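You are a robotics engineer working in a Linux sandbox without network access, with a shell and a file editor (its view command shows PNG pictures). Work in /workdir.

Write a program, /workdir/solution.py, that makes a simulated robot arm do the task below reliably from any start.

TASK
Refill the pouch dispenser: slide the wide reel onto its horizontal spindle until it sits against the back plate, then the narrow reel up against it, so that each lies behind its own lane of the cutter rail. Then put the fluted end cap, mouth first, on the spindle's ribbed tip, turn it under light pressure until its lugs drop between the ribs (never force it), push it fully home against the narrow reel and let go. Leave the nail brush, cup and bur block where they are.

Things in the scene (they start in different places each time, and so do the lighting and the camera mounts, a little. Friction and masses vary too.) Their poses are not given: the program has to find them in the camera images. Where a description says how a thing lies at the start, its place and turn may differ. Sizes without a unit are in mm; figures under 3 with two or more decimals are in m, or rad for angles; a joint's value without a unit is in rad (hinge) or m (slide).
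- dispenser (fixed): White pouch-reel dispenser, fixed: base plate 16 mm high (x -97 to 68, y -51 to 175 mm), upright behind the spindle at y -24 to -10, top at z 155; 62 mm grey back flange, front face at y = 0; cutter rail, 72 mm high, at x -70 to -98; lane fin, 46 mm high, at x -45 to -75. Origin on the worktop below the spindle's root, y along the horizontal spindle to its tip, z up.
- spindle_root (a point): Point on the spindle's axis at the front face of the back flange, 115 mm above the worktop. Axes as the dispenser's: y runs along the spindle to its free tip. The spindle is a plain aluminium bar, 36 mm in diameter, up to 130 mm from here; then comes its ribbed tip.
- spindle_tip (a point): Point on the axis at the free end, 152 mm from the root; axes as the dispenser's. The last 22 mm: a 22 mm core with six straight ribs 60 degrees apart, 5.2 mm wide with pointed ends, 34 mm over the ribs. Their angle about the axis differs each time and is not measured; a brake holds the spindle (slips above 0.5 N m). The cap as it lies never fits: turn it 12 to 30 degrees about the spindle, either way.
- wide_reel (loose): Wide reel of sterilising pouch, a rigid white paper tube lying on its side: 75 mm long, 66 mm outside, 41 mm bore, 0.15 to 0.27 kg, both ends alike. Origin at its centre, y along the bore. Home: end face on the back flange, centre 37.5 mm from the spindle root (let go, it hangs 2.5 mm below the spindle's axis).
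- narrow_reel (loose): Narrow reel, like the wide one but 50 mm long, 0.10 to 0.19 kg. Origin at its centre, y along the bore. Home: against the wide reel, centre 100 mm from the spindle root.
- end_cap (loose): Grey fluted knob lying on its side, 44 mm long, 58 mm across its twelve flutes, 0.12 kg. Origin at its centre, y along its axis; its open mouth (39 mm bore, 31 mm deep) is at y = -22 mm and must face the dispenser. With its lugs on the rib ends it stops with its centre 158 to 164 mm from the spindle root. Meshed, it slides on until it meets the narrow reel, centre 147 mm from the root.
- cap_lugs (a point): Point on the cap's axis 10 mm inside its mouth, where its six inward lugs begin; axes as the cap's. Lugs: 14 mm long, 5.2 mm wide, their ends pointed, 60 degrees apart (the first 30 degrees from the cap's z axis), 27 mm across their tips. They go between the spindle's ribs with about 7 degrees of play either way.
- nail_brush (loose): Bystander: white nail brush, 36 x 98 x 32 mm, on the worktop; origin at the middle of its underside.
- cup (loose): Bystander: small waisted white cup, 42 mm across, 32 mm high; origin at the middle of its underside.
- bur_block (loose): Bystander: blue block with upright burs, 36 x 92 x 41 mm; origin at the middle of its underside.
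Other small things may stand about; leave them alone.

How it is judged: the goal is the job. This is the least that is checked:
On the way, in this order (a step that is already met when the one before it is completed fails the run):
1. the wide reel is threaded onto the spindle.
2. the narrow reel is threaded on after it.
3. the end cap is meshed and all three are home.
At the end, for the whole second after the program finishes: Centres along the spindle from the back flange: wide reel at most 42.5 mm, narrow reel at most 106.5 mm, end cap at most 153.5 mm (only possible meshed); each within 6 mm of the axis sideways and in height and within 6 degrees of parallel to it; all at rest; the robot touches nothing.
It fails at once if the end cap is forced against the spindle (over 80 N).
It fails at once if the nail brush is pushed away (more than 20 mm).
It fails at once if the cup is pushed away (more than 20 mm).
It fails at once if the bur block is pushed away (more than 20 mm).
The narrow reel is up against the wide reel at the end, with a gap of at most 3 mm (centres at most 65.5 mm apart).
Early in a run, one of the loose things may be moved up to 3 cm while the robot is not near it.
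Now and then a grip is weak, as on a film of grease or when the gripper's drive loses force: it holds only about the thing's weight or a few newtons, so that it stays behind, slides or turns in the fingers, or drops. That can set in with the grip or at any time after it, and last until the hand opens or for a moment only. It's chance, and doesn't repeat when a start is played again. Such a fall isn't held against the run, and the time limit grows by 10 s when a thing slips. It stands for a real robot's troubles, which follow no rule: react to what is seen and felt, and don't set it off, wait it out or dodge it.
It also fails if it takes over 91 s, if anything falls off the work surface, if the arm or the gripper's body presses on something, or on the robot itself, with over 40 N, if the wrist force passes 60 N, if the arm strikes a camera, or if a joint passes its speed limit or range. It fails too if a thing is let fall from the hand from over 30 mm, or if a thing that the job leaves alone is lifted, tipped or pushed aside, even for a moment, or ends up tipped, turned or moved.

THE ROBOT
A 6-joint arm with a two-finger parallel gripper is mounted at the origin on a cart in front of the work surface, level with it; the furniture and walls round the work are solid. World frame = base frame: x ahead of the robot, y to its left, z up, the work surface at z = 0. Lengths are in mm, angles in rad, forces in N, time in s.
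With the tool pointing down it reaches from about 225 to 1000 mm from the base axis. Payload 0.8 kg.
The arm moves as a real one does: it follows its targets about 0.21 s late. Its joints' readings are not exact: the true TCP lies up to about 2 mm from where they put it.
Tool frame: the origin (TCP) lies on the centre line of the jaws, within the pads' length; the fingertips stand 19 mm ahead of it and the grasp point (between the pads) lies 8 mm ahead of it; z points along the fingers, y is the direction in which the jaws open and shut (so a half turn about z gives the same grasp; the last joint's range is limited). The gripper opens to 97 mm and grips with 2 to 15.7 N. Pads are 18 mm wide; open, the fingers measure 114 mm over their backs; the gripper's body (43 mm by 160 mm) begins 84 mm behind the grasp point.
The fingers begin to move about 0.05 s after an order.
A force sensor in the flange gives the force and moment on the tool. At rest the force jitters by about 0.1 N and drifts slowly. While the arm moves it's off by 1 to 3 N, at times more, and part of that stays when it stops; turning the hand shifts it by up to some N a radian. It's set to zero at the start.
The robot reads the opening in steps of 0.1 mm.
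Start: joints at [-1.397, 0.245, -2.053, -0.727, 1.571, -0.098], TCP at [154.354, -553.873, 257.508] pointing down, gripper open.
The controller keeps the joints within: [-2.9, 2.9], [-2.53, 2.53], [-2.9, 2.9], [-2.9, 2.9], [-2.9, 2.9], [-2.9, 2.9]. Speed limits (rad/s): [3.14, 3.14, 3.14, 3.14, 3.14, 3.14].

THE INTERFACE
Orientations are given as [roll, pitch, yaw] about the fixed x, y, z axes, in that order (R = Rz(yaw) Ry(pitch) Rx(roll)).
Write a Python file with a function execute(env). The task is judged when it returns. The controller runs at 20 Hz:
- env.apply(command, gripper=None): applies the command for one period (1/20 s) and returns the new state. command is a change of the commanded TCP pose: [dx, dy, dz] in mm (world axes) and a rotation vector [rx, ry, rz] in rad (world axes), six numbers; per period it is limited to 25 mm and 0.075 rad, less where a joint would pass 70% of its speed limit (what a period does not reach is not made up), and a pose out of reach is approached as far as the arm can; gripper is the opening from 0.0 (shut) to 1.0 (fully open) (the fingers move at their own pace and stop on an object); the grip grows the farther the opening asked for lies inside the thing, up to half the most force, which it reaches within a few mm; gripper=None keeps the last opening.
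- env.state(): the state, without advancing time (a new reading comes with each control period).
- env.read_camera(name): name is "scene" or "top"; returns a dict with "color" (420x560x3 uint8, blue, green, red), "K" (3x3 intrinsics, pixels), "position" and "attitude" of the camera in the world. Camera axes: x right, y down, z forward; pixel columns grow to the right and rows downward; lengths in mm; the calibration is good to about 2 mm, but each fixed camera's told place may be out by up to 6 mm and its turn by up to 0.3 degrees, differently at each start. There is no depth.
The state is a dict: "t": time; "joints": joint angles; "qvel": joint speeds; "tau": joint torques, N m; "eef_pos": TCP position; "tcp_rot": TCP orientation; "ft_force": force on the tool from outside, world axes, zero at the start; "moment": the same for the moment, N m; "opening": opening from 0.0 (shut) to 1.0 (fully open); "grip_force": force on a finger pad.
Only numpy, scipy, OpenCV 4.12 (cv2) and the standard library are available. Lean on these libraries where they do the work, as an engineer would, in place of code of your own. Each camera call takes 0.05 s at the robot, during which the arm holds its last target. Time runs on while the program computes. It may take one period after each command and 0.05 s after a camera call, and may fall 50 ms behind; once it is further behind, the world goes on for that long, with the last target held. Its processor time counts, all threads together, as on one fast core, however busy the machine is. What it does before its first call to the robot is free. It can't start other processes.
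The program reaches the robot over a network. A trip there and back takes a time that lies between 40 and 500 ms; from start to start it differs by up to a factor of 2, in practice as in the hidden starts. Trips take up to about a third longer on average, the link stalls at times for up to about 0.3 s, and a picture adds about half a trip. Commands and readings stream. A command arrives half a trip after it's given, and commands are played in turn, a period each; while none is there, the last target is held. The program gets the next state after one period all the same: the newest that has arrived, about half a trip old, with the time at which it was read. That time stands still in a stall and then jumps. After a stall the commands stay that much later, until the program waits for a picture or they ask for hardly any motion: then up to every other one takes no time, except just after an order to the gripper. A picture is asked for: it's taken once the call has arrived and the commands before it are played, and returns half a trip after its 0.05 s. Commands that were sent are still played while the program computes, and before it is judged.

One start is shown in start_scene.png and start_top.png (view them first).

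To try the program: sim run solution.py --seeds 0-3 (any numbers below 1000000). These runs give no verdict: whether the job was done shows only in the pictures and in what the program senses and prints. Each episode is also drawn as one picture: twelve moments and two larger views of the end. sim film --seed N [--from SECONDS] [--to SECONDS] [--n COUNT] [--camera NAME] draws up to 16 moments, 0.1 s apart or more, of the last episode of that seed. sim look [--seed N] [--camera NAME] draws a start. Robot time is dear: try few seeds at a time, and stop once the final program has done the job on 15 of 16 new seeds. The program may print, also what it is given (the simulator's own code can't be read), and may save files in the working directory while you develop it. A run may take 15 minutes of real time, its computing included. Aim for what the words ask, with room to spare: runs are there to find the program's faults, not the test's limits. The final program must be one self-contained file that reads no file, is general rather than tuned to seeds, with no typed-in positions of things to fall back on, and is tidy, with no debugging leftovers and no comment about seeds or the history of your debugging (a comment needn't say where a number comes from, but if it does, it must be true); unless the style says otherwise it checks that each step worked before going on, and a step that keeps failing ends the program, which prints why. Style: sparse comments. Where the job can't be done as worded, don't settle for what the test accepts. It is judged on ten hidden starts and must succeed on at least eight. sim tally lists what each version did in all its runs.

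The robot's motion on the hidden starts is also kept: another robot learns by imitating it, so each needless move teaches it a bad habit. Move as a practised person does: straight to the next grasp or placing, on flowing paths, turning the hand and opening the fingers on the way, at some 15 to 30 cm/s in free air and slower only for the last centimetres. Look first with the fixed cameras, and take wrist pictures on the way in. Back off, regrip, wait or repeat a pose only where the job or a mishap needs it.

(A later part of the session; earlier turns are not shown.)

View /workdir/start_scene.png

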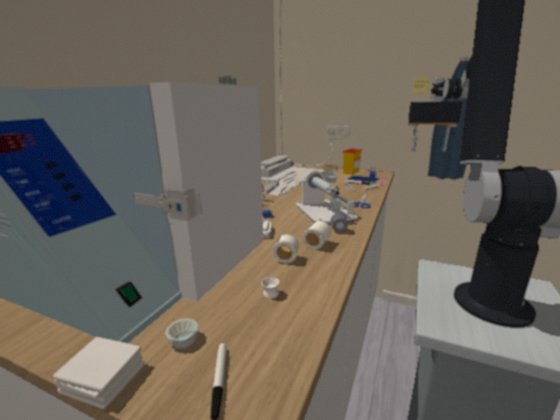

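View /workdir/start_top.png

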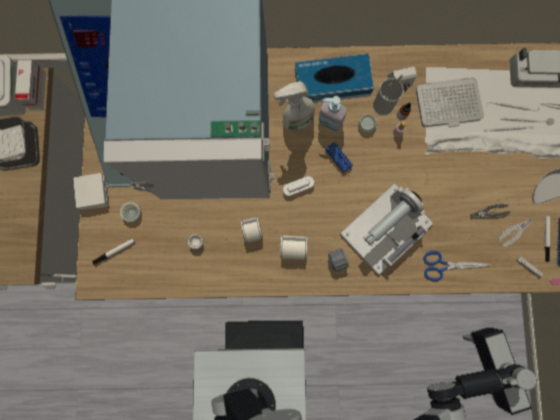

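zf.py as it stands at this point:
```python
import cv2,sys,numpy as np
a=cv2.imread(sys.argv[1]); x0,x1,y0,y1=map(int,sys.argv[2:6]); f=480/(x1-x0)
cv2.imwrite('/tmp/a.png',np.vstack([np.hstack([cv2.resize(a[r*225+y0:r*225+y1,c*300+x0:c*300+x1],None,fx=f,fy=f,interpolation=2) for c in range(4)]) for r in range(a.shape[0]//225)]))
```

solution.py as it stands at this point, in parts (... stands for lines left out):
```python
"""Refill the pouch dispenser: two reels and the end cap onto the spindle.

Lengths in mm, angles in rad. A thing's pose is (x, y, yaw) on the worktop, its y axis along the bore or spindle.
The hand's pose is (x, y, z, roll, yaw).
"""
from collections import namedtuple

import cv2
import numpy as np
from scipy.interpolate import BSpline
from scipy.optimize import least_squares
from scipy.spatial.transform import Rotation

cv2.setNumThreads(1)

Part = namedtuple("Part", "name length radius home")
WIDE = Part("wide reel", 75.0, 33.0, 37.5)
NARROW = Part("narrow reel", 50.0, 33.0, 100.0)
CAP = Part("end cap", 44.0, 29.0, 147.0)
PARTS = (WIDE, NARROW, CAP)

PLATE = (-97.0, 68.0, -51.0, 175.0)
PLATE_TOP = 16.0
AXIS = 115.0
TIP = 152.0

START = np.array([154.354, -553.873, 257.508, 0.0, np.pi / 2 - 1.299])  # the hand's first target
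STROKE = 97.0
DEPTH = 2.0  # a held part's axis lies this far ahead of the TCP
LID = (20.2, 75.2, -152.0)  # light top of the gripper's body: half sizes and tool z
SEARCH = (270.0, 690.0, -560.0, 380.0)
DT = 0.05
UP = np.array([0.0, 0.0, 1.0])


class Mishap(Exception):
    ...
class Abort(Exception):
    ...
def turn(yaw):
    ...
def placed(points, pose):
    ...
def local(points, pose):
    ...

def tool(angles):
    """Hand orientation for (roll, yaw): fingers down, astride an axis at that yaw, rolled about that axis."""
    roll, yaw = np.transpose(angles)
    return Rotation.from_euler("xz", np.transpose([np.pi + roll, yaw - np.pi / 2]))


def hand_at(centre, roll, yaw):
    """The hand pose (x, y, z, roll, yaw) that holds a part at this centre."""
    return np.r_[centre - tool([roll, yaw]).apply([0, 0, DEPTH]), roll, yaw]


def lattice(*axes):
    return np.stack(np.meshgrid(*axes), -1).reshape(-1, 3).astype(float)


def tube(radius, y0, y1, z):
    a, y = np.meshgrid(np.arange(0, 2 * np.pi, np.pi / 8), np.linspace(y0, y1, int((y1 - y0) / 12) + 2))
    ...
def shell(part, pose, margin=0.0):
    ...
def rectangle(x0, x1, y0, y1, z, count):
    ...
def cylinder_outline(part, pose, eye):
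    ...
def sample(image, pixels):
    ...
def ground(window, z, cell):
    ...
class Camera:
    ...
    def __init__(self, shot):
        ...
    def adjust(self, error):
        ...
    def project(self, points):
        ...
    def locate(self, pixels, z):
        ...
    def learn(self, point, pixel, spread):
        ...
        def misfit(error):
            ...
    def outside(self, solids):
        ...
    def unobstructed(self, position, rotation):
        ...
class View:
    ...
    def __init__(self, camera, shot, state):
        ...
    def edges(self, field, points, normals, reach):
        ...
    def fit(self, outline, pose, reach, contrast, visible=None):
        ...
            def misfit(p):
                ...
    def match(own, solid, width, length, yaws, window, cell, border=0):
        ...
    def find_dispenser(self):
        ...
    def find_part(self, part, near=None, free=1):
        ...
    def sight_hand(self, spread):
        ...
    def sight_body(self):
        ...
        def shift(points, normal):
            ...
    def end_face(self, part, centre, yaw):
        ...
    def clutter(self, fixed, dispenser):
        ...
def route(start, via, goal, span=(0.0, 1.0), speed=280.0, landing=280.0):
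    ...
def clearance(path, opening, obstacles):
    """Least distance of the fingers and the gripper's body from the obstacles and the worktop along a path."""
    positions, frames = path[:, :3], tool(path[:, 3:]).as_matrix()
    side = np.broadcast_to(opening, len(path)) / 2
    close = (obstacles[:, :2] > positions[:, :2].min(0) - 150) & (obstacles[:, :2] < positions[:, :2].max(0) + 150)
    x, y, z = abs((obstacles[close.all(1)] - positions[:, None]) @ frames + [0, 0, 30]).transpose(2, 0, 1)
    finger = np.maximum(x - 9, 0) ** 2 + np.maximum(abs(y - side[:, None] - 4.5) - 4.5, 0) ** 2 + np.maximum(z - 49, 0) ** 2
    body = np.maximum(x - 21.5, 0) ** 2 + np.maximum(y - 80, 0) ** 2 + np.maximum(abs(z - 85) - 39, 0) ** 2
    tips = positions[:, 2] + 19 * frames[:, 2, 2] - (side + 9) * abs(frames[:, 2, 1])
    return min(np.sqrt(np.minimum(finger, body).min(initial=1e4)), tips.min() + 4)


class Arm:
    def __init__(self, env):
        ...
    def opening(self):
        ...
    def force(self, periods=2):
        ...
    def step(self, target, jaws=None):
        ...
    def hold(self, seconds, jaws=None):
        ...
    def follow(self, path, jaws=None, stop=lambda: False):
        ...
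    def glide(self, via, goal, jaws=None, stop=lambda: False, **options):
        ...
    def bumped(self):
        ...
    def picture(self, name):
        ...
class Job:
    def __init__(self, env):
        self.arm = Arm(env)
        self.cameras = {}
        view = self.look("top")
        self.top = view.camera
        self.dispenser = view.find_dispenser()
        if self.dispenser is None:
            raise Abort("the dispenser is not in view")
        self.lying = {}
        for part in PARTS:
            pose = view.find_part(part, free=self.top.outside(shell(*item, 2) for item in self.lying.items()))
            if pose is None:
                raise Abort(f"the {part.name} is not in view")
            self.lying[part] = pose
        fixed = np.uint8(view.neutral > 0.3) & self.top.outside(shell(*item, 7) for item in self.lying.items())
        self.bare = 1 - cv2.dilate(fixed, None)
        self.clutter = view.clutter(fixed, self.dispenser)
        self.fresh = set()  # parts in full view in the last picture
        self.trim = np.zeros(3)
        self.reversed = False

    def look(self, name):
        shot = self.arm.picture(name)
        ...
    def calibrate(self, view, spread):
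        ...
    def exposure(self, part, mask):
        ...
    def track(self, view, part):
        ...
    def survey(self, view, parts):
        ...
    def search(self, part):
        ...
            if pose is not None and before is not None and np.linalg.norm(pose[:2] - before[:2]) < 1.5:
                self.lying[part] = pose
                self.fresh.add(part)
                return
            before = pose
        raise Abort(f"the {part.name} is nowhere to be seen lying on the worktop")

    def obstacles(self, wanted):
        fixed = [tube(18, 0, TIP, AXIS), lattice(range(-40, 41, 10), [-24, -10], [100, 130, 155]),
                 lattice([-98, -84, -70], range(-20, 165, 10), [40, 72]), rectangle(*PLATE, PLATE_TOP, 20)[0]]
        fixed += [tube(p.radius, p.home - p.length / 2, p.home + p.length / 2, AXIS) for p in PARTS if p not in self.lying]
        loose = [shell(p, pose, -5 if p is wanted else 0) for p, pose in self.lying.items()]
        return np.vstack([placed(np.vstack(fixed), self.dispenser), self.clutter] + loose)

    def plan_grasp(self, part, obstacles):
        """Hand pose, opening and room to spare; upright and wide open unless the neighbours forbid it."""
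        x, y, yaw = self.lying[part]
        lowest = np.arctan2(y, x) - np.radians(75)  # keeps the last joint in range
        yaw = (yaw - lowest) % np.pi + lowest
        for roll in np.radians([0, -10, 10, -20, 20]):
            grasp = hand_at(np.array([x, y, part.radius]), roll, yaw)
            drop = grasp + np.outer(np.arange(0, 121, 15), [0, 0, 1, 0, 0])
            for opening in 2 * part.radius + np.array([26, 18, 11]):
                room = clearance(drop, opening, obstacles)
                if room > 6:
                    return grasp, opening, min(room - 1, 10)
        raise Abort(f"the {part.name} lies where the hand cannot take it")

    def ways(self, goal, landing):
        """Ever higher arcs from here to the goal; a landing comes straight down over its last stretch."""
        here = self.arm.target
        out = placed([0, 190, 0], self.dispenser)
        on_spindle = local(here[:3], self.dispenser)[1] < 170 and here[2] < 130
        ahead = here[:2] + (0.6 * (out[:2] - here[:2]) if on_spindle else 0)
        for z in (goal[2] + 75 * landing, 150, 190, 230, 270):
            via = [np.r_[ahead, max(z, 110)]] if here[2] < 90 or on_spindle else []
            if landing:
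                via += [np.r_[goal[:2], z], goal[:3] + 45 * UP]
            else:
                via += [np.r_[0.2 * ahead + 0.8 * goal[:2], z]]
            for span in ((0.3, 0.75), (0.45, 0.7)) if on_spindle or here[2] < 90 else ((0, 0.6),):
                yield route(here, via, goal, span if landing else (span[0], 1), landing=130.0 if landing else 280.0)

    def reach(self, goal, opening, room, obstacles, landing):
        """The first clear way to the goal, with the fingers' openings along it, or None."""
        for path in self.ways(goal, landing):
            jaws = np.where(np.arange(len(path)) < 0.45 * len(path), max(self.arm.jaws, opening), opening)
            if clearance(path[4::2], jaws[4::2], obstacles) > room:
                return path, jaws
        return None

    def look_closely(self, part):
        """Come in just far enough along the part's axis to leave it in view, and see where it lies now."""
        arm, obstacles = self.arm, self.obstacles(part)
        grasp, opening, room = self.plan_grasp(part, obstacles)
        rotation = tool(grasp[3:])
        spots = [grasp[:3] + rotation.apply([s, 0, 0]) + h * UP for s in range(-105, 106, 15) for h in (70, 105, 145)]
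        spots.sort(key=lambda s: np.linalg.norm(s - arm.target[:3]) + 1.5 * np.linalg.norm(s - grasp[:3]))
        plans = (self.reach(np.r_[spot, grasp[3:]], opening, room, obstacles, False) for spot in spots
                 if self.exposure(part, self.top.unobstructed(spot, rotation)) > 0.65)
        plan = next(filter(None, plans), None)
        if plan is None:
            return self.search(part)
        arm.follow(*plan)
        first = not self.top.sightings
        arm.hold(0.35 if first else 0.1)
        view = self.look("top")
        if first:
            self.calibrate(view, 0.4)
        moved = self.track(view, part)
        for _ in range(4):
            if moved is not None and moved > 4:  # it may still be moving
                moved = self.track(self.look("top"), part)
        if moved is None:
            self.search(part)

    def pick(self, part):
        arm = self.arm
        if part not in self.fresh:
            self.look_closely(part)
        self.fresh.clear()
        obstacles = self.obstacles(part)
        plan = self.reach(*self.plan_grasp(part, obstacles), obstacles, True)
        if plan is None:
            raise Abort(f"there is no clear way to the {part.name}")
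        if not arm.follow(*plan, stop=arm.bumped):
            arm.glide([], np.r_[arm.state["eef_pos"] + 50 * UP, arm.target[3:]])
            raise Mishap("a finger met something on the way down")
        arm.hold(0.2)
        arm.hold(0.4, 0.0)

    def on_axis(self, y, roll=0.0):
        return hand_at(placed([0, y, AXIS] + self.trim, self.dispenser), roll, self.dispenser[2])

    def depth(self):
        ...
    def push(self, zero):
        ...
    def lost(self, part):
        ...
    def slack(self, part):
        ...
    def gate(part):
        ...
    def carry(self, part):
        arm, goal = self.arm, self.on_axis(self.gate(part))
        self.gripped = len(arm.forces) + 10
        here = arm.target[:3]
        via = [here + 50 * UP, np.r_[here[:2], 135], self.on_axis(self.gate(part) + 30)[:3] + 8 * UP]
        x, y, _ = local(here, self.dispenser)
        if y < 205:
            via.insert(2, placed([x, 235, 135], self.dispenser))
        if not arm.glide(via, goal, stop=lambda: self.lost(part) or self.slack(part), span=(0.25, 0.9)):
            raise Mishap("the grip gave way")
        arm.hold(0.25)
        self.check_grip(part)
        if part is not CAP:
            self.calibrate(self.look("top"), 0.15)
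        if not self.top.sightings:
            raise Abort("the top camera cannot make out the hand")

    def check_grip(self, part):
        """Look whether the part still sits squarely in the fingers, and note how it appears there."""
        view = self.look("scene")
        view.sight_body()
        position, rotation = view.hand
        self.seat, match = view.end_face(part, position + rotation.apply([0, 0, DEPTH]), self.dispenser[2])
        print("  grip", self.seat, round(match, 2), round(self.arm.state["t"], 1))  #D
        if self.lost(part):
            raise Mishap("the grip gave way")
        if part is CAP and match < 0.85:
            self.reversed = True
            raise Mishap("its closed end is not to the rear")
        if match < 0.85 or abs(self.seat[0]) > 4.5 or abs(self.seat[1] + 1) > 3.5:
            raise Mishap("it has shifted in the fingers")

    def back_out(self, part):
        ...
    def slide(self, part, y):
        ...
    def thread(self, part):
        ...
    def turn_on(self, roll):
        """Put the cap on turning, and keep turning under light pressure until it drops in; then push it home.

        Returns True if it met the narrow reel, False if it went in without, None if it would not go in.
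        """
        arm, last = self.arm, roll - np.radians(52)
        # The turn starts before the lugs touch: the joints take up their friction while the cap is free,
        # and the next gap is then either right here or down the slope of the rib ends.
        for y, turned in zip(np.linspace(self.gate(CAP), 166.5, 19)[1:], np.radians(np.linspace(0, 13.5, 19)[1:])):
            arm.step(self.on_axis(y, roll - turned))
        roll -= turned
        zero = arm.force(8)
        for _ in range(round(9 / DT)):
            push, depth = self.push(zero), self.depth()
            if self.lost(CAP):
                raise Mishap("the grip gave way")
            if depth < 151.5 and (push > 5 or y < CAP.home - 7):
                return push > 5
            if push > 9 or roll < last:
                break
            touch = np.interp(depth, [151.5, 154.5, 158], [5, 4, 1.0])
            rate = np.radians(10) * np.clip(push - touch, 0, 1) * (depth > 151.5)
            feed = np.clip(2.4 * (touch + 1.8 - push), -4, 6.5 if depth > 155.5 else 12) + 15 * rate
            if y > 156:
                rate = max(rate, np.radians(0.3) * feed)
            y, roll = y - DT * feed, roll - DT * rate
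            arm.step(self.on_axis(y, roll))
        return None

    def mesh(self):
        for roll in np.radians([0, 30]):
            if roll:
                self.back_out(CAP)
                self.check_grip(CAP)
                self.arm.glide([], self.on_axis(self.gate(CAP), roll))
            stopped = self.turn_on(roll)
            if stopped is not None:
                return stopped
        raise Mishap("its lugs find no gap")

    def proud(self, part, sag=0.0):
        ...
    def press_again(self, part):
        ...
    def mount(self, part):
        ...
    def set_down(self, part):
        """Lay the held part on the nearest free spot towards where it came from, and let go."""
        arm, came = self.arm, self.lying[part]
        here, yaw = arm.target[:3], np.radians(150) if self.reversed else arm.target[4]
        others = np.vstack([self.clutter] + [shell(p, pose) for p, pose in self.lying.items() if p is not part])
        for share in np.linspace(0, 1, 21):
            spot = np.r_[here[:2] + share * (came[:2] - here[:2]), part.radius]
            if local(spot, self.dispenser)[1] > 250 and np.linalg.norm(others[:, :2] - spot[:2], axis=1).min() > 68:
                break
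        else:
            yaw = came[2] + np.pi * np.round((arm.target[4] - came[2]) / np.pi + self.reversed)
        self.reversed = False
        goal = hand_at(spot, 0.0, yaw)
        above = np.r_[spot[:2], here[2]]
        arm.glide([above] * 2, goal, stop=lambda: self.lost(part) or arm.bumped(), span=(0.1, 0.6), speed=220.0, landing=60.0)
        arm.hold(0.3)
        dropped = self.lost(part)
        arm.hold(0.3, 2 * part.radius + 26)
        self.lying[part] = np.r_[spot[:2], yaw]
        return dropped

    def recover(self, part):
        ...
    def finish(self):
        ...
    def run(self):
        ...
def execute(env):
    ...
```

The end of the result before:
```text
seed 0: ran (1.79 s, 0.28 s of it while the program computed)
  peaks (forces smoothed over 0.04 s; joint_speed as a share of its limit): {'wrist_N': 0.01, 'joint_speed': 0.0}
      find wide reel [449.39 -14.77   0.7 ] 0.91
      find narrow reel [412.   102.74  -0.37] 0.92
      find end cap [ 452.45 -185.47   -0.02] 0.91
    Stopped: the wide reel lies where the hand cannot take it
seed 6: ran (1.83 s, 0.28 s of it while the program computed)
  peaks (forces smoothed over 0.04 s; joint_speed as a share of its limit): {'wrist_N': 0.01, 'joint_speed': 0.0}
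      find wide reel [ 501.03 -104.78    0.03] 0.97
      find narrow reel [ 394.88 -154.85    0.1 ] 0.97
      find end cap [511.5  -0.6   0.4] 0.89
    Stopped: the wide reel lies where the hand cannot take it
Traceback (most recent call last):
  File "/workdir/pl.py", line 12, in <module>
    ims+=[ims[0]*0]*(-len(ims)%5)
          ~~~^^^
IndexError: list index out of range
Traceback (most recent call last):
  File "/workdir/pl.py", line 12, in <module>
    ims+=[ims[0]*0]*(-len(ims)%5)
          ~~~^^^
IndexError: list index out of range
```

```bash
cd /workdir; python3 - <<'E'
s=open('solution.py').read()
a=s.index("    x, y, z = abs((obstacles"); b=s.index("    tips = ")
s=s[:a]+'''    x, y, z = ((obstacles[close.all(1)] - positions[:, None]) @ frames).transpose(2, 0, 1)
    finger = sum(np.maximum(d, 0) ** 2 for d in (abs(x) - 9, abs(abs(y) - side[:, None] - 4.5) - 4.5, abs(z + 30) - 49))
    body = sum(np.maximum(d, 0) ** 2 for d in (abs(x) - 21.5, abs(y) - 80, abs(z + 115) - 39))
'''+s[b:]
open('solution.py','w').write(s)
E
cat > dry.py <<'E'
import solution as S,pickle,time,sys,io,contextlib
from solution import *
np.set_printoptions(precision=1,suppress=True)
rng=np.random.default_rng(int(sys.argv[1])); N=float(sys.argv[2]); ims=[]
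for sd in range(16):
    d=pickle.load(open(f'data/s{sd}.pkl','rb'))
    class E:
        def state(s): return d['s']
        def read_camera(s,n): return d[n][0]
    with contextlib.redirect_stdout(io.StringIO()): j=Job(E())
    out=[]
    for p in PARTS:
        a=rng.uniform(0,6.28); j.lying[p]=j.lying[p]+[N*np.cos(a),N*np.sin(a),0]
        t=time.process_time(); o=j.obstacles(p)
        try: g,op,room=j.plan_grasp(p,o)
        except Abort: out.append('NOGRASP'); del j.lying[p]; continue
        direct=j.reach(g,op,room,o,True); rot=tool(g[3:]); t1=time.process_time()-t
        spots=[g[:3]+rot.apply([s,0,0])+h*UP for s in range(-105,106,15) for h in (70,105,145)]
        spots.sort(key=lambda s: np.linalg.norm(s-j.arm.target[:3])+1.5*np.linalg.norm(s-g[:3]))
        pl=next(filter(None,(j.reach(np.r_[s,g[3:]],op,room,o,False) for s in spots if j.exposure(p,j.top.unobstructed(s,rot))>.65)),None); t2=time.process_time()-t
        j.arm.target=pl[0][-1]; j.arm.jaws=op; dn=j.reach(g,op,room,o,True)
        out.append('r%d o%d %s z%s|%s z%d %s %.0f/%.0fms'%(np.degrees(g[3]),op-2*p.radius,direct and len(direct[0]),direct and int(direct[0][:,2].max()),rot.inv().apply(pl[0][-1,:3]-g[:3]).round()[[0,2]],pl[0][:,2].max(),dn and len(dn[0]),t1*1e3,t2*1e3))
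        del j.lying[p]; j.arm.target=j.on_axis(p.home-4); j.arm.jaws=92
    print(sd,len(j.clutter),' ;  '.join(out))
    if sd in(1,14):
        im=cv2.resize(d['top'][0]['color'],None,fx=2,fy=2)
        for q in j.top.project(j.clutter[j.clutter[:,2]<100]*[1,1,0]+[0,0,10]): cv2.circle(im,tuple(int(k*2) for k in q),1,(0,0,255),-1)
        ims.append(im[250:650])
cv2.imwrite('/tmp/a.png',np.vstack(ims))
E
python3 dry.py 0 0; python3 dry.py 1 30
```

View /tmp/a.png

```text
0 784 r0 o26 61 z257|[-60. -70.] z257 20 2/7ms ;  r0 o26 56 z189|[ 90. -70.] z116 22 5/8ms ;  r0 o26 27 z116|[ 60. -70.] z116 20 1/2ms
1 814 r0 o26 61 z257|[ 90. -70.] z257 22 2/5ms ;  r0 o26 42 z116|[ 45. -70.] z116 19 1/3ms ;  r0 o26 42 z189|[ 75. -70.] z189 21 4/7ms
2 761 r0 o26 58 z257|[ 90. -70.] z257 22 2/4ms ;  r0 o26 42 z116|[ 45. -70.] z116 19 1/3ms ;  r0 o26 60 z229|[105. -70.] z189 23 7/12ms
3 785 r0 o26 52 z257|[ 75. -70.] z257 21 2/4ms ;  r0 o26 53 z229|[ 75. -70.] z189 21 6/9ms ;  r0 o26 58 z229|[-45. -70.] z229 19 6/15ms
4 863 r0 o26 65 z257|[ 90. -70.] z257 22 2/5ms ;  r0 o26 36 z149|[ 60. -70.] z116 20 2/4ms ;  r0 o26 35 z116|[ 75. -70.] z116 21 1/3ms
5 859 r0 o26 59 z257|[ 75. -70.] z257 21 2/3ms ;  r0 o26 56 z189|[105. -70.] z116 23 5/7ms ;  r0 o26 35 z189|[-75. -70.] z116 21 3/9ms
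6 828 r0 o26 57 z257|[ 90. -70.] z257 22 2/4ms ;  r0 o26 36 z116|[ 75. -70.] z116 21 1/3ms ;  r0 o26 55 z269|[-45. -70.] z116 19 7/17ms
7 793 r0 o26 47 z257|[-90. -70.] z257 22 1/8ms ;  r0 o26 44 z116|[ 60. -70.] z116 20 1/3ms ;  r0 o26 42 z116|[ 90. -70.] z116 22 1/3ms
8 810 r0 o26 60 z257|[ 90. -70.] z257 22 2/4ms ;  r0 o26 42 z116|[ 45. -70.] z189 19 1/5ms ;  r0 o26 55 z229|[ 90. -70.] z189 22 6/11ms
9 798 r0 o26 68 z257|[-45. -70.] z257 19 2/6ms ;  r0 o26 50 z189|[ 60. -70.] z189 20 4/8ms ;  r0 o26 32 z116|[ 60. -70.] z116 20 1/3ms
10 802 r0 o26 61 z257|[-60. -70.] z257 20 2/6ms ;  r0 o26 36 z116|[ 60. -70.] z116 20 1/3ms ;  r0 o26 54 z189|[-45. -70.] z116 19 5/10ms
11 778 r0 o26 51 z257|[ 75. -70.] z257 21 2/4ms ;  r0 o26 59 z189|[105. -70.] z189 23 6/11ms ;  r0 o26 43 z149|[-45. -70.] z116 19 3/7ms
12 829 r0 o26 67 z257|[105. -70.] z257 23 2/5ms ;  r0 o26 32 z116|[ 105. -105.] z189 30 1/39ms ;  r0 o26 33 z116|[ 75. -70.] z116 21 1/3ms
13 828 r0 o26 67 z257|[105. -70.] z257 23 2/4ms ;  r0 o26 45 z189|[ 90. -70.] z149 22 4/7ms ;  r0 o26 28 z116|[ 75. -70.] z116 21 1/3ms
14 803 r0 o26 54 z257|[ 90. -70.] z257 22 2/4ms ;  r0 o26 49 z116|[ 45. -70.] z149 19 1/5ms ;  r10 o26 59 z229|[ 105. -103.] z189 24 7/25ms
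15 807 r0 o26 57 z257|[ 90. -70.] z257 22 1/4ms ;  r0 o26 54 z189|[105. -70.] z116 23 5/7ms ;  r0 o26 29 z116|[ 75. -70.] z189 21 1/4ms
0 784 r0 o26 60 z257|[-60. -70.] z257 20 2/6ms ;  r0 o26 55 z189|[ 90. -70.] z116 22 5/7ms ;  r0 o26 28 z116|[ 60. -70.] z116 20 1/2ms
1 814 r0 o26 61 z257|[ 90. -70.] z257 22 2/5ms ;  r0 o26 44 z116|[ 45. -70.] z116 19 1/3ms ;  r0 o26 43 z189|[ 75. -70.] z189 21 4/7ms
2 761 r0 o26 57 z257|[ 90. -70.] z257 22 2/4ms ;  r0 o26 42 z116|[ 45. -70.] z116 19 1/3ms ;  r0 o26 52 z149|[105. -70.] z116 23 3/5ms
3 785 r0 o26 54 z257|[ 75. -70.] z257 21 2/4ms ;  r0 o26 51 z229|[ 75. -70.] z189 21 5/9ms ;  r0 o26 57 z229|[-45. -70.] z229 19 5/13ms
4 863 r0 o26 66 z257|[105. -70.] z257 23 2/5ms ;  r0 o26 35 z149|[ 60. -70.] z116 21 2/3ms ;  r0 o26 37 z116|[ 75. -70.] z116 21 1/3ms
5 859 r0 o26 59 z257|[ 75. -70.] z257 21 2/3ms ;  r0 o26 57 z189|[105. -70.] z189 23 5/10ms ;  r0 o26 29 z116|[-75. -70.] z116 21 1/7ms
6 828 r10 o26 59 z257|[ 75. -69.] z257 21 3/5ms ;  r0 o26 38 z116|[ 75. -70.] z116 21 1/3ms ;  r0 o26 53 z269|[105. -70.] z116 None 7/9ms
7 793 r0 o26 48 z257|[-75. -70.] z257 21 1/7ms ;  r0 o26 44 z116|[ 60. -70.] z116 20 1/3ms ;  r0 o26 44 z149|[ 90. -70.] z116 22 2/4ms
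8 810 r0 o26 60 z257|[ 90. -70.] z257 22 2/4ms ;  r0 o26 48 z149|[ 45. -70.] z189 19 3/6ms ;  r0 o26 55 z229|[ 90. -70.] z116 22 6/8ms
9 798 r0 o26 70 z257|[-45. -70.] z257 19 2/6ms ;  r0 o26 51 z189|[ 75. -70.] z189 21 4/9ms ;  r0 o26 31 z116|[ 60. -70.] z149 20 1/3ms
10 802 r0 o26 60 z257|[-60. -70.] z257 20 2/6ms ;  r0 o26 41 z189|[ 60. -70.] z116 20 4/5ms ;  r0 o26 47 z116|[-45. -70.] z116 19 1/6ms
11 778 r0 o26 49 z257|[ 60. -70.] z257 20 1/3ms ;  r0 o26 58 z189|[105. -70.] z116 23 6/8ms ;  r0 o26 46 z189|[-60. -70.] z149 20 4/10ms
12 829 r10 o26 69 z257|[ 105. -103.] z257 24 4/12ms ;  r0 o26 32 z116|[ 60. -70.] z189 20 1/5ms ;  r0 o26 34 z116|[ 75. -70.] z116 21 1/3ms
13 828 r0 o26 68 z257|[105. -70.] z257 23 2/4ms ;  r0 o26 38 z116|[ 90. -70.] z116 22 1/3ms ;  r0 o26 27 z116|[ 75. -70.] z116 22 1/3ms
14 803 r0 o26 52 z257|[ 75. -70.] z257 21 1/3ms ;  r0 o26 50 z116|[ 45. -70.] z116 19 1/3ms ;  NOGRASP
15 807 r0 o26 56 z257|[ 90. -70.] z257 22 1/4ms ;  r0 o26 49 z116|[105. -70.] z116 23 1/4ms ;  r0 o26 28 z116|[ 90. -70.] z229 43 1/6ms
```

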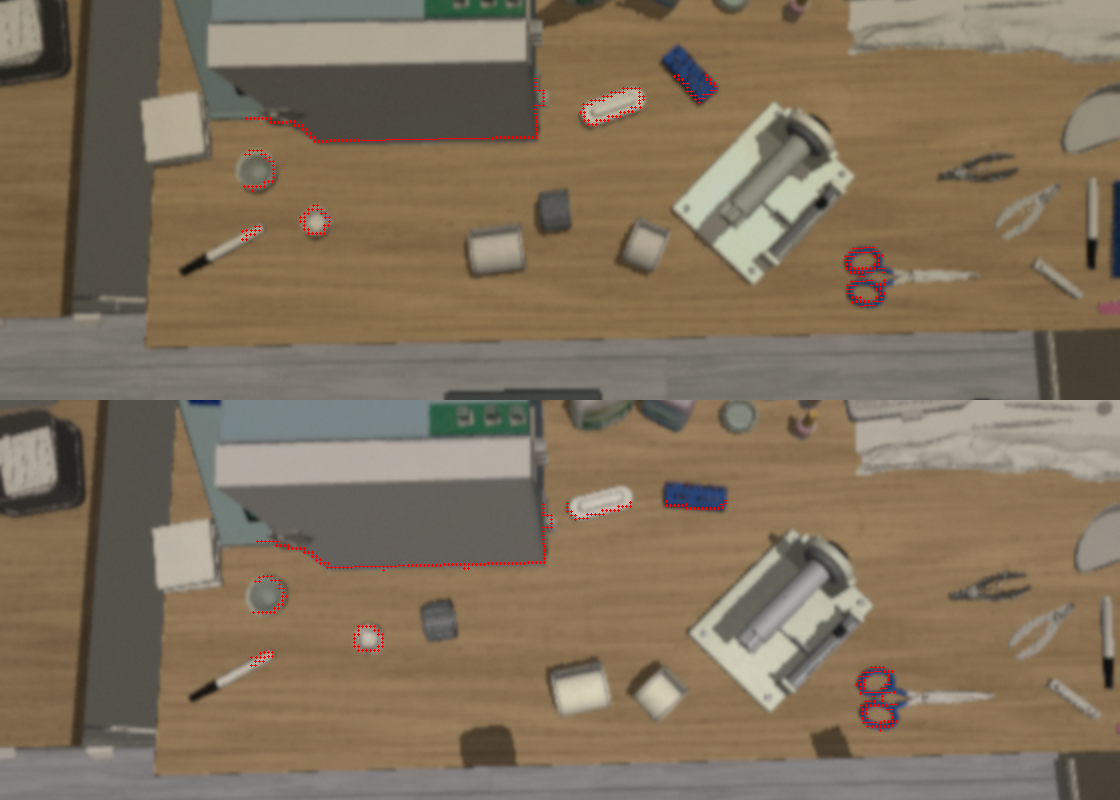

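```bash
cd /workdir; cat > /tmp/e.py <<'E'
s=open('solution.py').read()
def rep(a,b,n=1):
    global s
    assert s.count(a)>=1,a
    s=s.replace(a,b)
def between(a,b,new):
    global s
    i=s.index(a); k=s.index(b,i); s=s[:i]+new+s[k:]
rep("DEPTH = 2.0  # a held part's axis lies this far ahead of the TCP\n","")
rep('from collections import namedtuple\n','from collections import namedtuple\nfrom itertools import product\n')
between('def hand_at','def lattice','''def hand_at(centre, roll, yaw, ahead):
    """The hand pose that has this centre between the pads, so far ahead of the TCP."""
    return np.r_[centre - tool([roll, yaw]).apply([0, 0, ahead]), roll, yaw]


''')
rep('PARTS = (WIDE, NARROW, CAP)\n','PARTS = (WIDE, NARROW, CAP)\nGrasp = namedtuple("Grasp", "pose ahead opening room")\n')
between('    def plan_grasp','    def look_closely','''    def plan_grasp(self, part, obstacles):
        """Upright, deep and wide open, unless the neighbours forbid it."""
        x, y, yaw = self.lying[part]
        lowest = np.arctan2(y, x) - np.radians(75)  # keeps the last joint in range
        yaw = (yaw - lowest) % np.pi + lowest
        for room, roll, spare in product((11, 5), (0, 10, -10, 20, -20), (26, 18, 11)):
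            ahead, opening = 2 + abs(roll) * 0.3, 2 * part.radius + spare
            pose = hand_at(np.array([x, y, part.radius]), np.radians(roll), yaw, ahead)
            if clearance(pose + np.outer(np.arange(0, 121, 20), [0, 0, 1, 0, 0]), opening, obstacles) > room:
                return Grasp(pose, ahead, opening, room - 1)
        raise Abort(f"the {part.name} lies where the hand cannot take it")

    def ways(self, goal, landing):
        """Arcs from here to the goal, the shortest first; a landing comes straight down over its last stretch."""
        here = self.arm.target
        on_spindle = local(here[:3], self.dispenser)[1] < 170 and 100 < here[2] < 130
        out = placed([0, 200, 0], self.dispenser)[:2]
        options = []
        for z, share, pull in product((goal[2] + 75 * landing, 150, 190, 240), (0.5, 1) if on_spindle else (0,), (0, 45)):
            leave = here[:2] + share * (out - here[:2])
            via = [np.r_[leave, max(z, 110)]] if on_spindle or here[2] < 90 else []
            if pull or not landing:
                via.append(np.r_[0.25 * leave + 0.75 * goal[:2] - [pull, 0], z])
            if landing:
                via += [np.r_[goal[:2], z], goal[:3] + 45 * UP]
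            options.append((np.linalg.norm(np.diff([here[:3], *via, goal[:3]], axis=0), axis=1).sum(), via))
        spans = ((0.3, 0.75), (0.5, 0.75)) if on_spindle or here[2] < 90 else ((0, 0.6),)
        for (_, via), span in product(sorted(options, key=lambda o: o[0]), spans):
            yield route(here, via, goal, span if landing else (span[0], 1), landing=130.0 if landing else 280.0)

    def reach(self, goal, grasp, obstacles, landing):
        """The first clear way to the goal, with the fingers' openings along it, or None."""
        for path in self.ways(goal, landing):
            early = np.arange(len(path)) < 0.45 * len(path)
            jaws = np.where(early, max(self.arm.jaws, grasp.opening), grasp.opening)
            room = min(grasp.room, clearance(path[:1], jaws[0], obstacles) - 1)
            if clearance(path[::2], jaws[::2], obstacles) > room:
                return path, jaws
        return None

''')
between('        grasp, opening, room = self.plan_grasp','        plan = next(','''        grasp = self.plan_grasp(part, obstacles)
        place, angles = grasp.pose[:3], grasp.pose[3:]
        spots = [place + tool(angles).apply([s, 0, 0]) + h * UP for s in range(-105, 106, 15) for h in (70, 105, 145)]
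        spots.sort(key=lambda s: np.linalg.norm(s - arm.target[:3]) + 2 * np.linalg.norm(s - place))
        plans = (self.reach(np.r_[spot, angles], grasp, obstacles, False) for spot in spots
                 if self.exposure(part, self.top.unobstructed(spot, tool(angles))) > 0.52)
''')
rep("        plan = self.reach(*self.plan_grasp(part, obstacles), obstacles, True)\n        if plan is None:\n","""        self.grasp = self.plan_grasp(part, obstacles)
        plan = self.reach(self.grasp.pose, self.grasp, obstacles, True)
        if plan is None:
""")
rep("roll, self.dispenser[2])\n\n    def depth","roll, self.dispenser[2], self.grasp.ahead)\n\n    def depth")
rep("rotation.apply([0, 0, DEPTH])","rotation.apply([0, 0, self.grasp.ahead])")
rep("hand_at(spot, 0.0, yaw)","hand_at(spot, roll, yaw, self.grasp.ahead)")
rep("here, yaw = arm.target[:3], np.radians(150)","here, roll, yaw = arm.target[:3], 0.0, np.radians(150)")
rep("""                break
        else:
            yaw = came[2] + np.pi * np.round((arm.target[4] - came[2]) / np.pi + self.reversed)
""","""                break
        else:
            roll, yaw = self.grasp.pose[3:] + [0, np.pi * self.reversed]
""")
between("        here = arm.target[:3]\n        via = [here + 50","            raise Mishap(\"the grip gave way\")\n        arm.hold(0.25)",'''        here, obstacles = arm.target[:3], self.obstacles(part, True)
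        x, y, _ = local(here, self.dispenser)
        detours = [[placed([x, 235, 135], self.dispenser)]] if y < 205 else [[], [np.r_[here[0] - 45, here[1] - 30, 135]]]
        paths = [route(arm.target, [here + 50 * UP, np.r_[here[:2], 135], *detour, behind], goal, span)
                 for detour, span in product(detours, ((0.25, 0.9), (0.5, 0.9)))]
        path = max(paths, key=lambda p: min(clearance(p[::2], 2 * part.radius, obstacles), self.grasp.room))
        if not arm.follow(path, stop=lambda: self.lost(part) or self.slack(part)):
''')
rep("        self.gripped = len","        behind = self.on_axis(self.gate(part) + 30)[:3] + 8 * UP\n        self.gripped = len")
rep("def obstacles(self, wanted):","def obstacles(self, wanted, held=False):")
rep("for p, pose in self.lying.items()]\n        return np.vstack([placed","for p, pose in self.lying.items() if not (held and p is wanted)]\n        return np.vstack([placed")
between("        for roll in np.radians([0, 30]):","            stopped = self.turn_on",'''        as_it_lay = self.grasp.pose[3]
        for roll in (as_it_lay, as_it_lay + np.radians(30 if as_it_lay <= 0 else -30)):
            if roll != as_it_lay:
                self.back_out(CAP)
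                self.check_grip(CAP)
            if roll:
                self.arm.glide([], self.on_axis(self.gate(CAP), roll))
''')
rep("roll - np.radians(52)","max(roll - np.radians(52), np.radians(-62))")
rep("        self.reversed = False\n\n    def look(","        self.reversed = False\n        self.grasp = self.seat = self.gripped = None\n\n    def look(")
open('solution.py','w').write(s)
E
python3 /tmp/e.py; python3 - <<'E'
s=open('dry.py').read()
s=s.replace("g,op,room=j.plan_grasp(p,o)","G=j.grasp=j.plan_grasp(p,o); g,_,op,room=G").replace(",op,room,o,",",G,o,").replace("1.5*","2*").replace(".65",".52")
open('dry.py','w').write(s)
E
python3 dry.py 0 0; python3 dry.py 1 30; for i in 2 3 4 5 6 7; do python3 dry.py $i 30 | grep "None\|NOG"; done
```

```text
0 784 r0 o26 61 z257|[-45. -70.] z257 19 3/7ms ;  r0 o26 51 z116|[ 75. -70.] z116 21 5/9ms ;  r0 o26 27 z116|[ 45. -70.] z116 19 2/4ms
1 814 r0 o26 61 z257|[ 75. -70.] z257 21 3/7ms ;  r0 o26 42 z116|[ 30. -70.] z116 18 2/5ms ;  r0 o26 37 z116|[ 60. -70.] z116 20 6/11ms
2 761 r0 o26 58 z257|[ 60. -70.] z257 20 2/5ms ;  r0 o26 42 z116|[ 45. -70.] z116 19 2/5ms ;  r0 o26 51 z116|[105. -70.] z116 23 5/11ms
3 785 r0 o26 52 z257|[ 45. -70.] z257 19 2/5ms ;  r0 o26 47 z116|[ 60. -70.] z116 20 11/23ms ;  r0 o26 49 z116|[-30. -70.] z116 18 9/53ms
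4 863 r0 o26 65 z257|[ 75. -70.] z257 21 3/6ms ;  r0 o26 35 z116|[ 45. -70.] z116 19 4/7ms ;  r0 o26 35 z116|[ 60. -70.] z116 20 3/5ms
5 859 r0 o26 59 z257|[ 60. -70.] z257 20 3/6ms ;  r0 o26 51 z116|[ 90. -70.] z116 22 6/12ms ;  r0 o26 29 z116|[ 90. -70.] z189 39 4/20ms
6 828 r0 o26 57 z257|[ 60. -70.] z257 20 3/6ms ;  r0 o26 36 z116|[ 60. -70.] z116 20 2/5ms ;  r0 o26 40 z116|[-30. -70.] z116 18 7/66ms
7 793 r0 o26 47 z257|[  75. -105.] z257 22 3/18ms ;  r0 o26 44 z116|[ 45. -70.] z116 19 2/5ms ;  r0 o26 42 z116|[ 75. -70.] z116 21 2/5ms
8 810 r0 o26 60 z257|[ 75. -70.] z257 21 3/6ms ;  r0 o26 42 z116|[ 30. -70.] z116 18 2/7ms ;  r0 o26 46 z116|[ 75. -70.] z116 21 7/12ms
9 798 r0 o26 68 z257|[-30. -70.] z257 18 3/7ms ;  r0 o26 48 z116|[ 60. -70.] z116 20 8/14ms ;  r0 o26 32 z116|[ 45. -70.] z116 19 2/5ms
10 802 r0 o26 61 z257|[-45. -70.] z257 19 3/7ms ;  r0 o26 37 z116|[ 45. -70.] z116 19 4/7ms ;  r0 o26 48 z116|[-30. -70.] z116 18 5/9ms
11 778 r0 o26 51 z257|[ 45. -70.] z257 19 2/5ms ;  r0 o26 55 z116|[ 90. -70.] z116 22 5/12ms ;  r0 o26 41 z116|[ 90. -70.] z116 22 4/10ms
12 829 r0 o26 67 z257|[ 90. -70.] z257 22 3/7ms ;  r0 o26 32 z116|[ 45. -70.] z116 19 2/6ms ;  r0 o26 33 z116|[ 75. -70.] z116 21 2/5ms
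13 828 r0 o26 67 z257|[ 90. -70.] z257 22 3/6ms ;  r0 o26 40 z116|[ 75. -70.] z116 21 5/9ms ;  r0 o26 28 z116|[ 60. -70.] z116 20 2/4ms
14 803 r0 o26 54 z257|[ 60. -70.] z257 20 2/5ms ;  r0 o26 49 z116|[ 45. -70.] z116 19 2/7ms ;  r10 o26 50 z116|[ 90. -69.] z116 22 10/16ms
15 807 r0 o26 57 z257|[ 75. -70.] z257 21 2/5ms ;  r0 o26 49 z116|[105. -70.] z116 23 5/9ms ;  r0 o26 29 z116|[ 60. -70.] z116 20 2/5ms
0 784 r0 o26 60 z257|[-45. -70.] z257 19 3/7ms ;  r0 o26 50 z116|[ 90. -70.] z116 22 5/9ms ;  r0 o26 28 z116|[ 45. -70.] z116 19 2/4ms
1 814 r0 o26 61 z257|[ 75. -70.] z257 21 3/7ms ;  r0 o26 44 z116|[ 30. -70.] z116 18 4/7ms ;  r0 o26 37 z116|[ 60. -70.] z116 20 4/8ms
2 761 r0 o26 57 z257|[ 60. -70.] z257 20 3/6ms ;  r0 o26 42 z116|[ 45. -70.] z116 19 2/5ms ;  r0 o26 50 z116|[ 90. -70.] z116 22 5/10ms
3 785 r0 o26 54 z257|[ 45. -70.] z257 19 3/6ms ;  r0 o26 45 z116|[ 60. -70.] z116 20 10/19ms ;  r0 o26 48 z116|[105. -70.] z116 23 6/16ms
4 863 r0 o26 66 z257|[ 90. -70.] z257 22 3/7ms ;  r0 o26 35 z116|[ 45. -70.] z116 19 4/6ms ;  r0 o26 37 z116|[ 60. -70.] z116 20 2/5ms
5 859 r0 o26 59 z257|[ 60. -70.] z257 20 3/6ms ;  r0 o26 53 z116|[ 90. -70.] z116 22 9/15ms ;  r0 o26 29 z116|[ 90. -70.] z116 22 2/7ms
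6 828 r10 o26 59 z257|[ 60. -69.] z257 20 4/7ms ;  r0 o26 38 z119|[ 60. -70.] z119 20 2/5ms ;  r0 o26 38 z116|[105. -70.] z116 None 8/38ms
7 793 r0 o26 48 z257|[ 90. -70.] z257 22 3/8ms ;  r0 o26 44 z116|[ 45. -70.] z116 19 3/6ms ;  r0 o26 41 z116|[ 75. -70.] z116 21 5/8ms
8 810 r0 o26 60 z257|[ 75. -70.] z257 21 3/6ms ;  r0 o26 46 z116|[ 30. -70.] z116 18 3/9ms ;  r0 o26 45 z116|[ 75. -70.] z116 21 5/10ms
9 798 r0 o26 70 z257|[-30. -70.] z257 18 3/8ms ;  r0 o26 50 z116|[ 60. -70.] z116 20 13/22ms ;  r0 o26 32 z116|[ 45. -70.] z116 19 2/5ms
10 802 r0 o26 60 z257|[-45. -70.] z257 19 3/8ms ;  r0 o26 37 z116|[ 60. -70.] z116 20 5/8ms ;  r0 o26 47 z116|[-30. -70.] z116 18 6/11ms
11 778 r0 o26 49 z257|[ 45. -70.] z257 19 3/5ms ;  r0 o26 53 z116|[ 90. -70.] z116 22 7/13ms ;  r0 o26 40 z116|[105. -70.] z116 None 5/12ms
12 829 r10 o26 69 z257|[-15. -69.] z257 17 5/20ms ;  r0 o26 37 z119|[ 45. -70.] z119 19 3/10ms ;  r0 o26 34 z116|[ 75. -70.] z116 21 2/5ms
13 828 r0 o26 68 z257|[ 90. -70.] z257 22 4/8ms ;  r0 o26 38 z116|[ 75. -70.] z116 21 5/8ms ;  r0 o26 27 z116|[ 60. -70.] z116 20 2/5ms
14 803 r0 o26 52 z257|[ 60. -70.] z257 20 2/6ms ;  r0 o26 50 z116|[ 45. -70.] z116 19 3/7ms ;  r20 o26 48 z116|[ 60. -66.] z116 20 11/16ms
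15 807 r0 o26 56 z257|[ 75. -70.] z257 21 3/7ms ;  r0 o26 49 z116|[105. -70.] z116 23 3/7ms ;  r0 o26 28 z116|[ 60. -70.] z116 20 2/8ms
12 829 r0 o26 69 z257|[ 90. -70.] z257 22 4/8ms ;  r10 o26 32 z116|[ 75. -69.] z116 None 5/94ms ;  r0 o26 31 z119|[ 60. -70.] z119 20 2/5ms
5 859 r0 o26 60 z257|[ 75. -70.] z257 21 3/6ms ;  r0 o26 51 z116|[ 90. -70.] z116 22 8/13ms ;  r0 o26 29 z116|[ 90. -70.] z239 None 3/27ms
12 829 r10 o26 None zNone|[-15. -69.] z257 17 20/46ms ;  r0 o26 33 z119|[ 45. -70.] z119 19 2/7ms ;  r10 o26 32 z116|[ 60. -69.] z116 20 6/9ms
```

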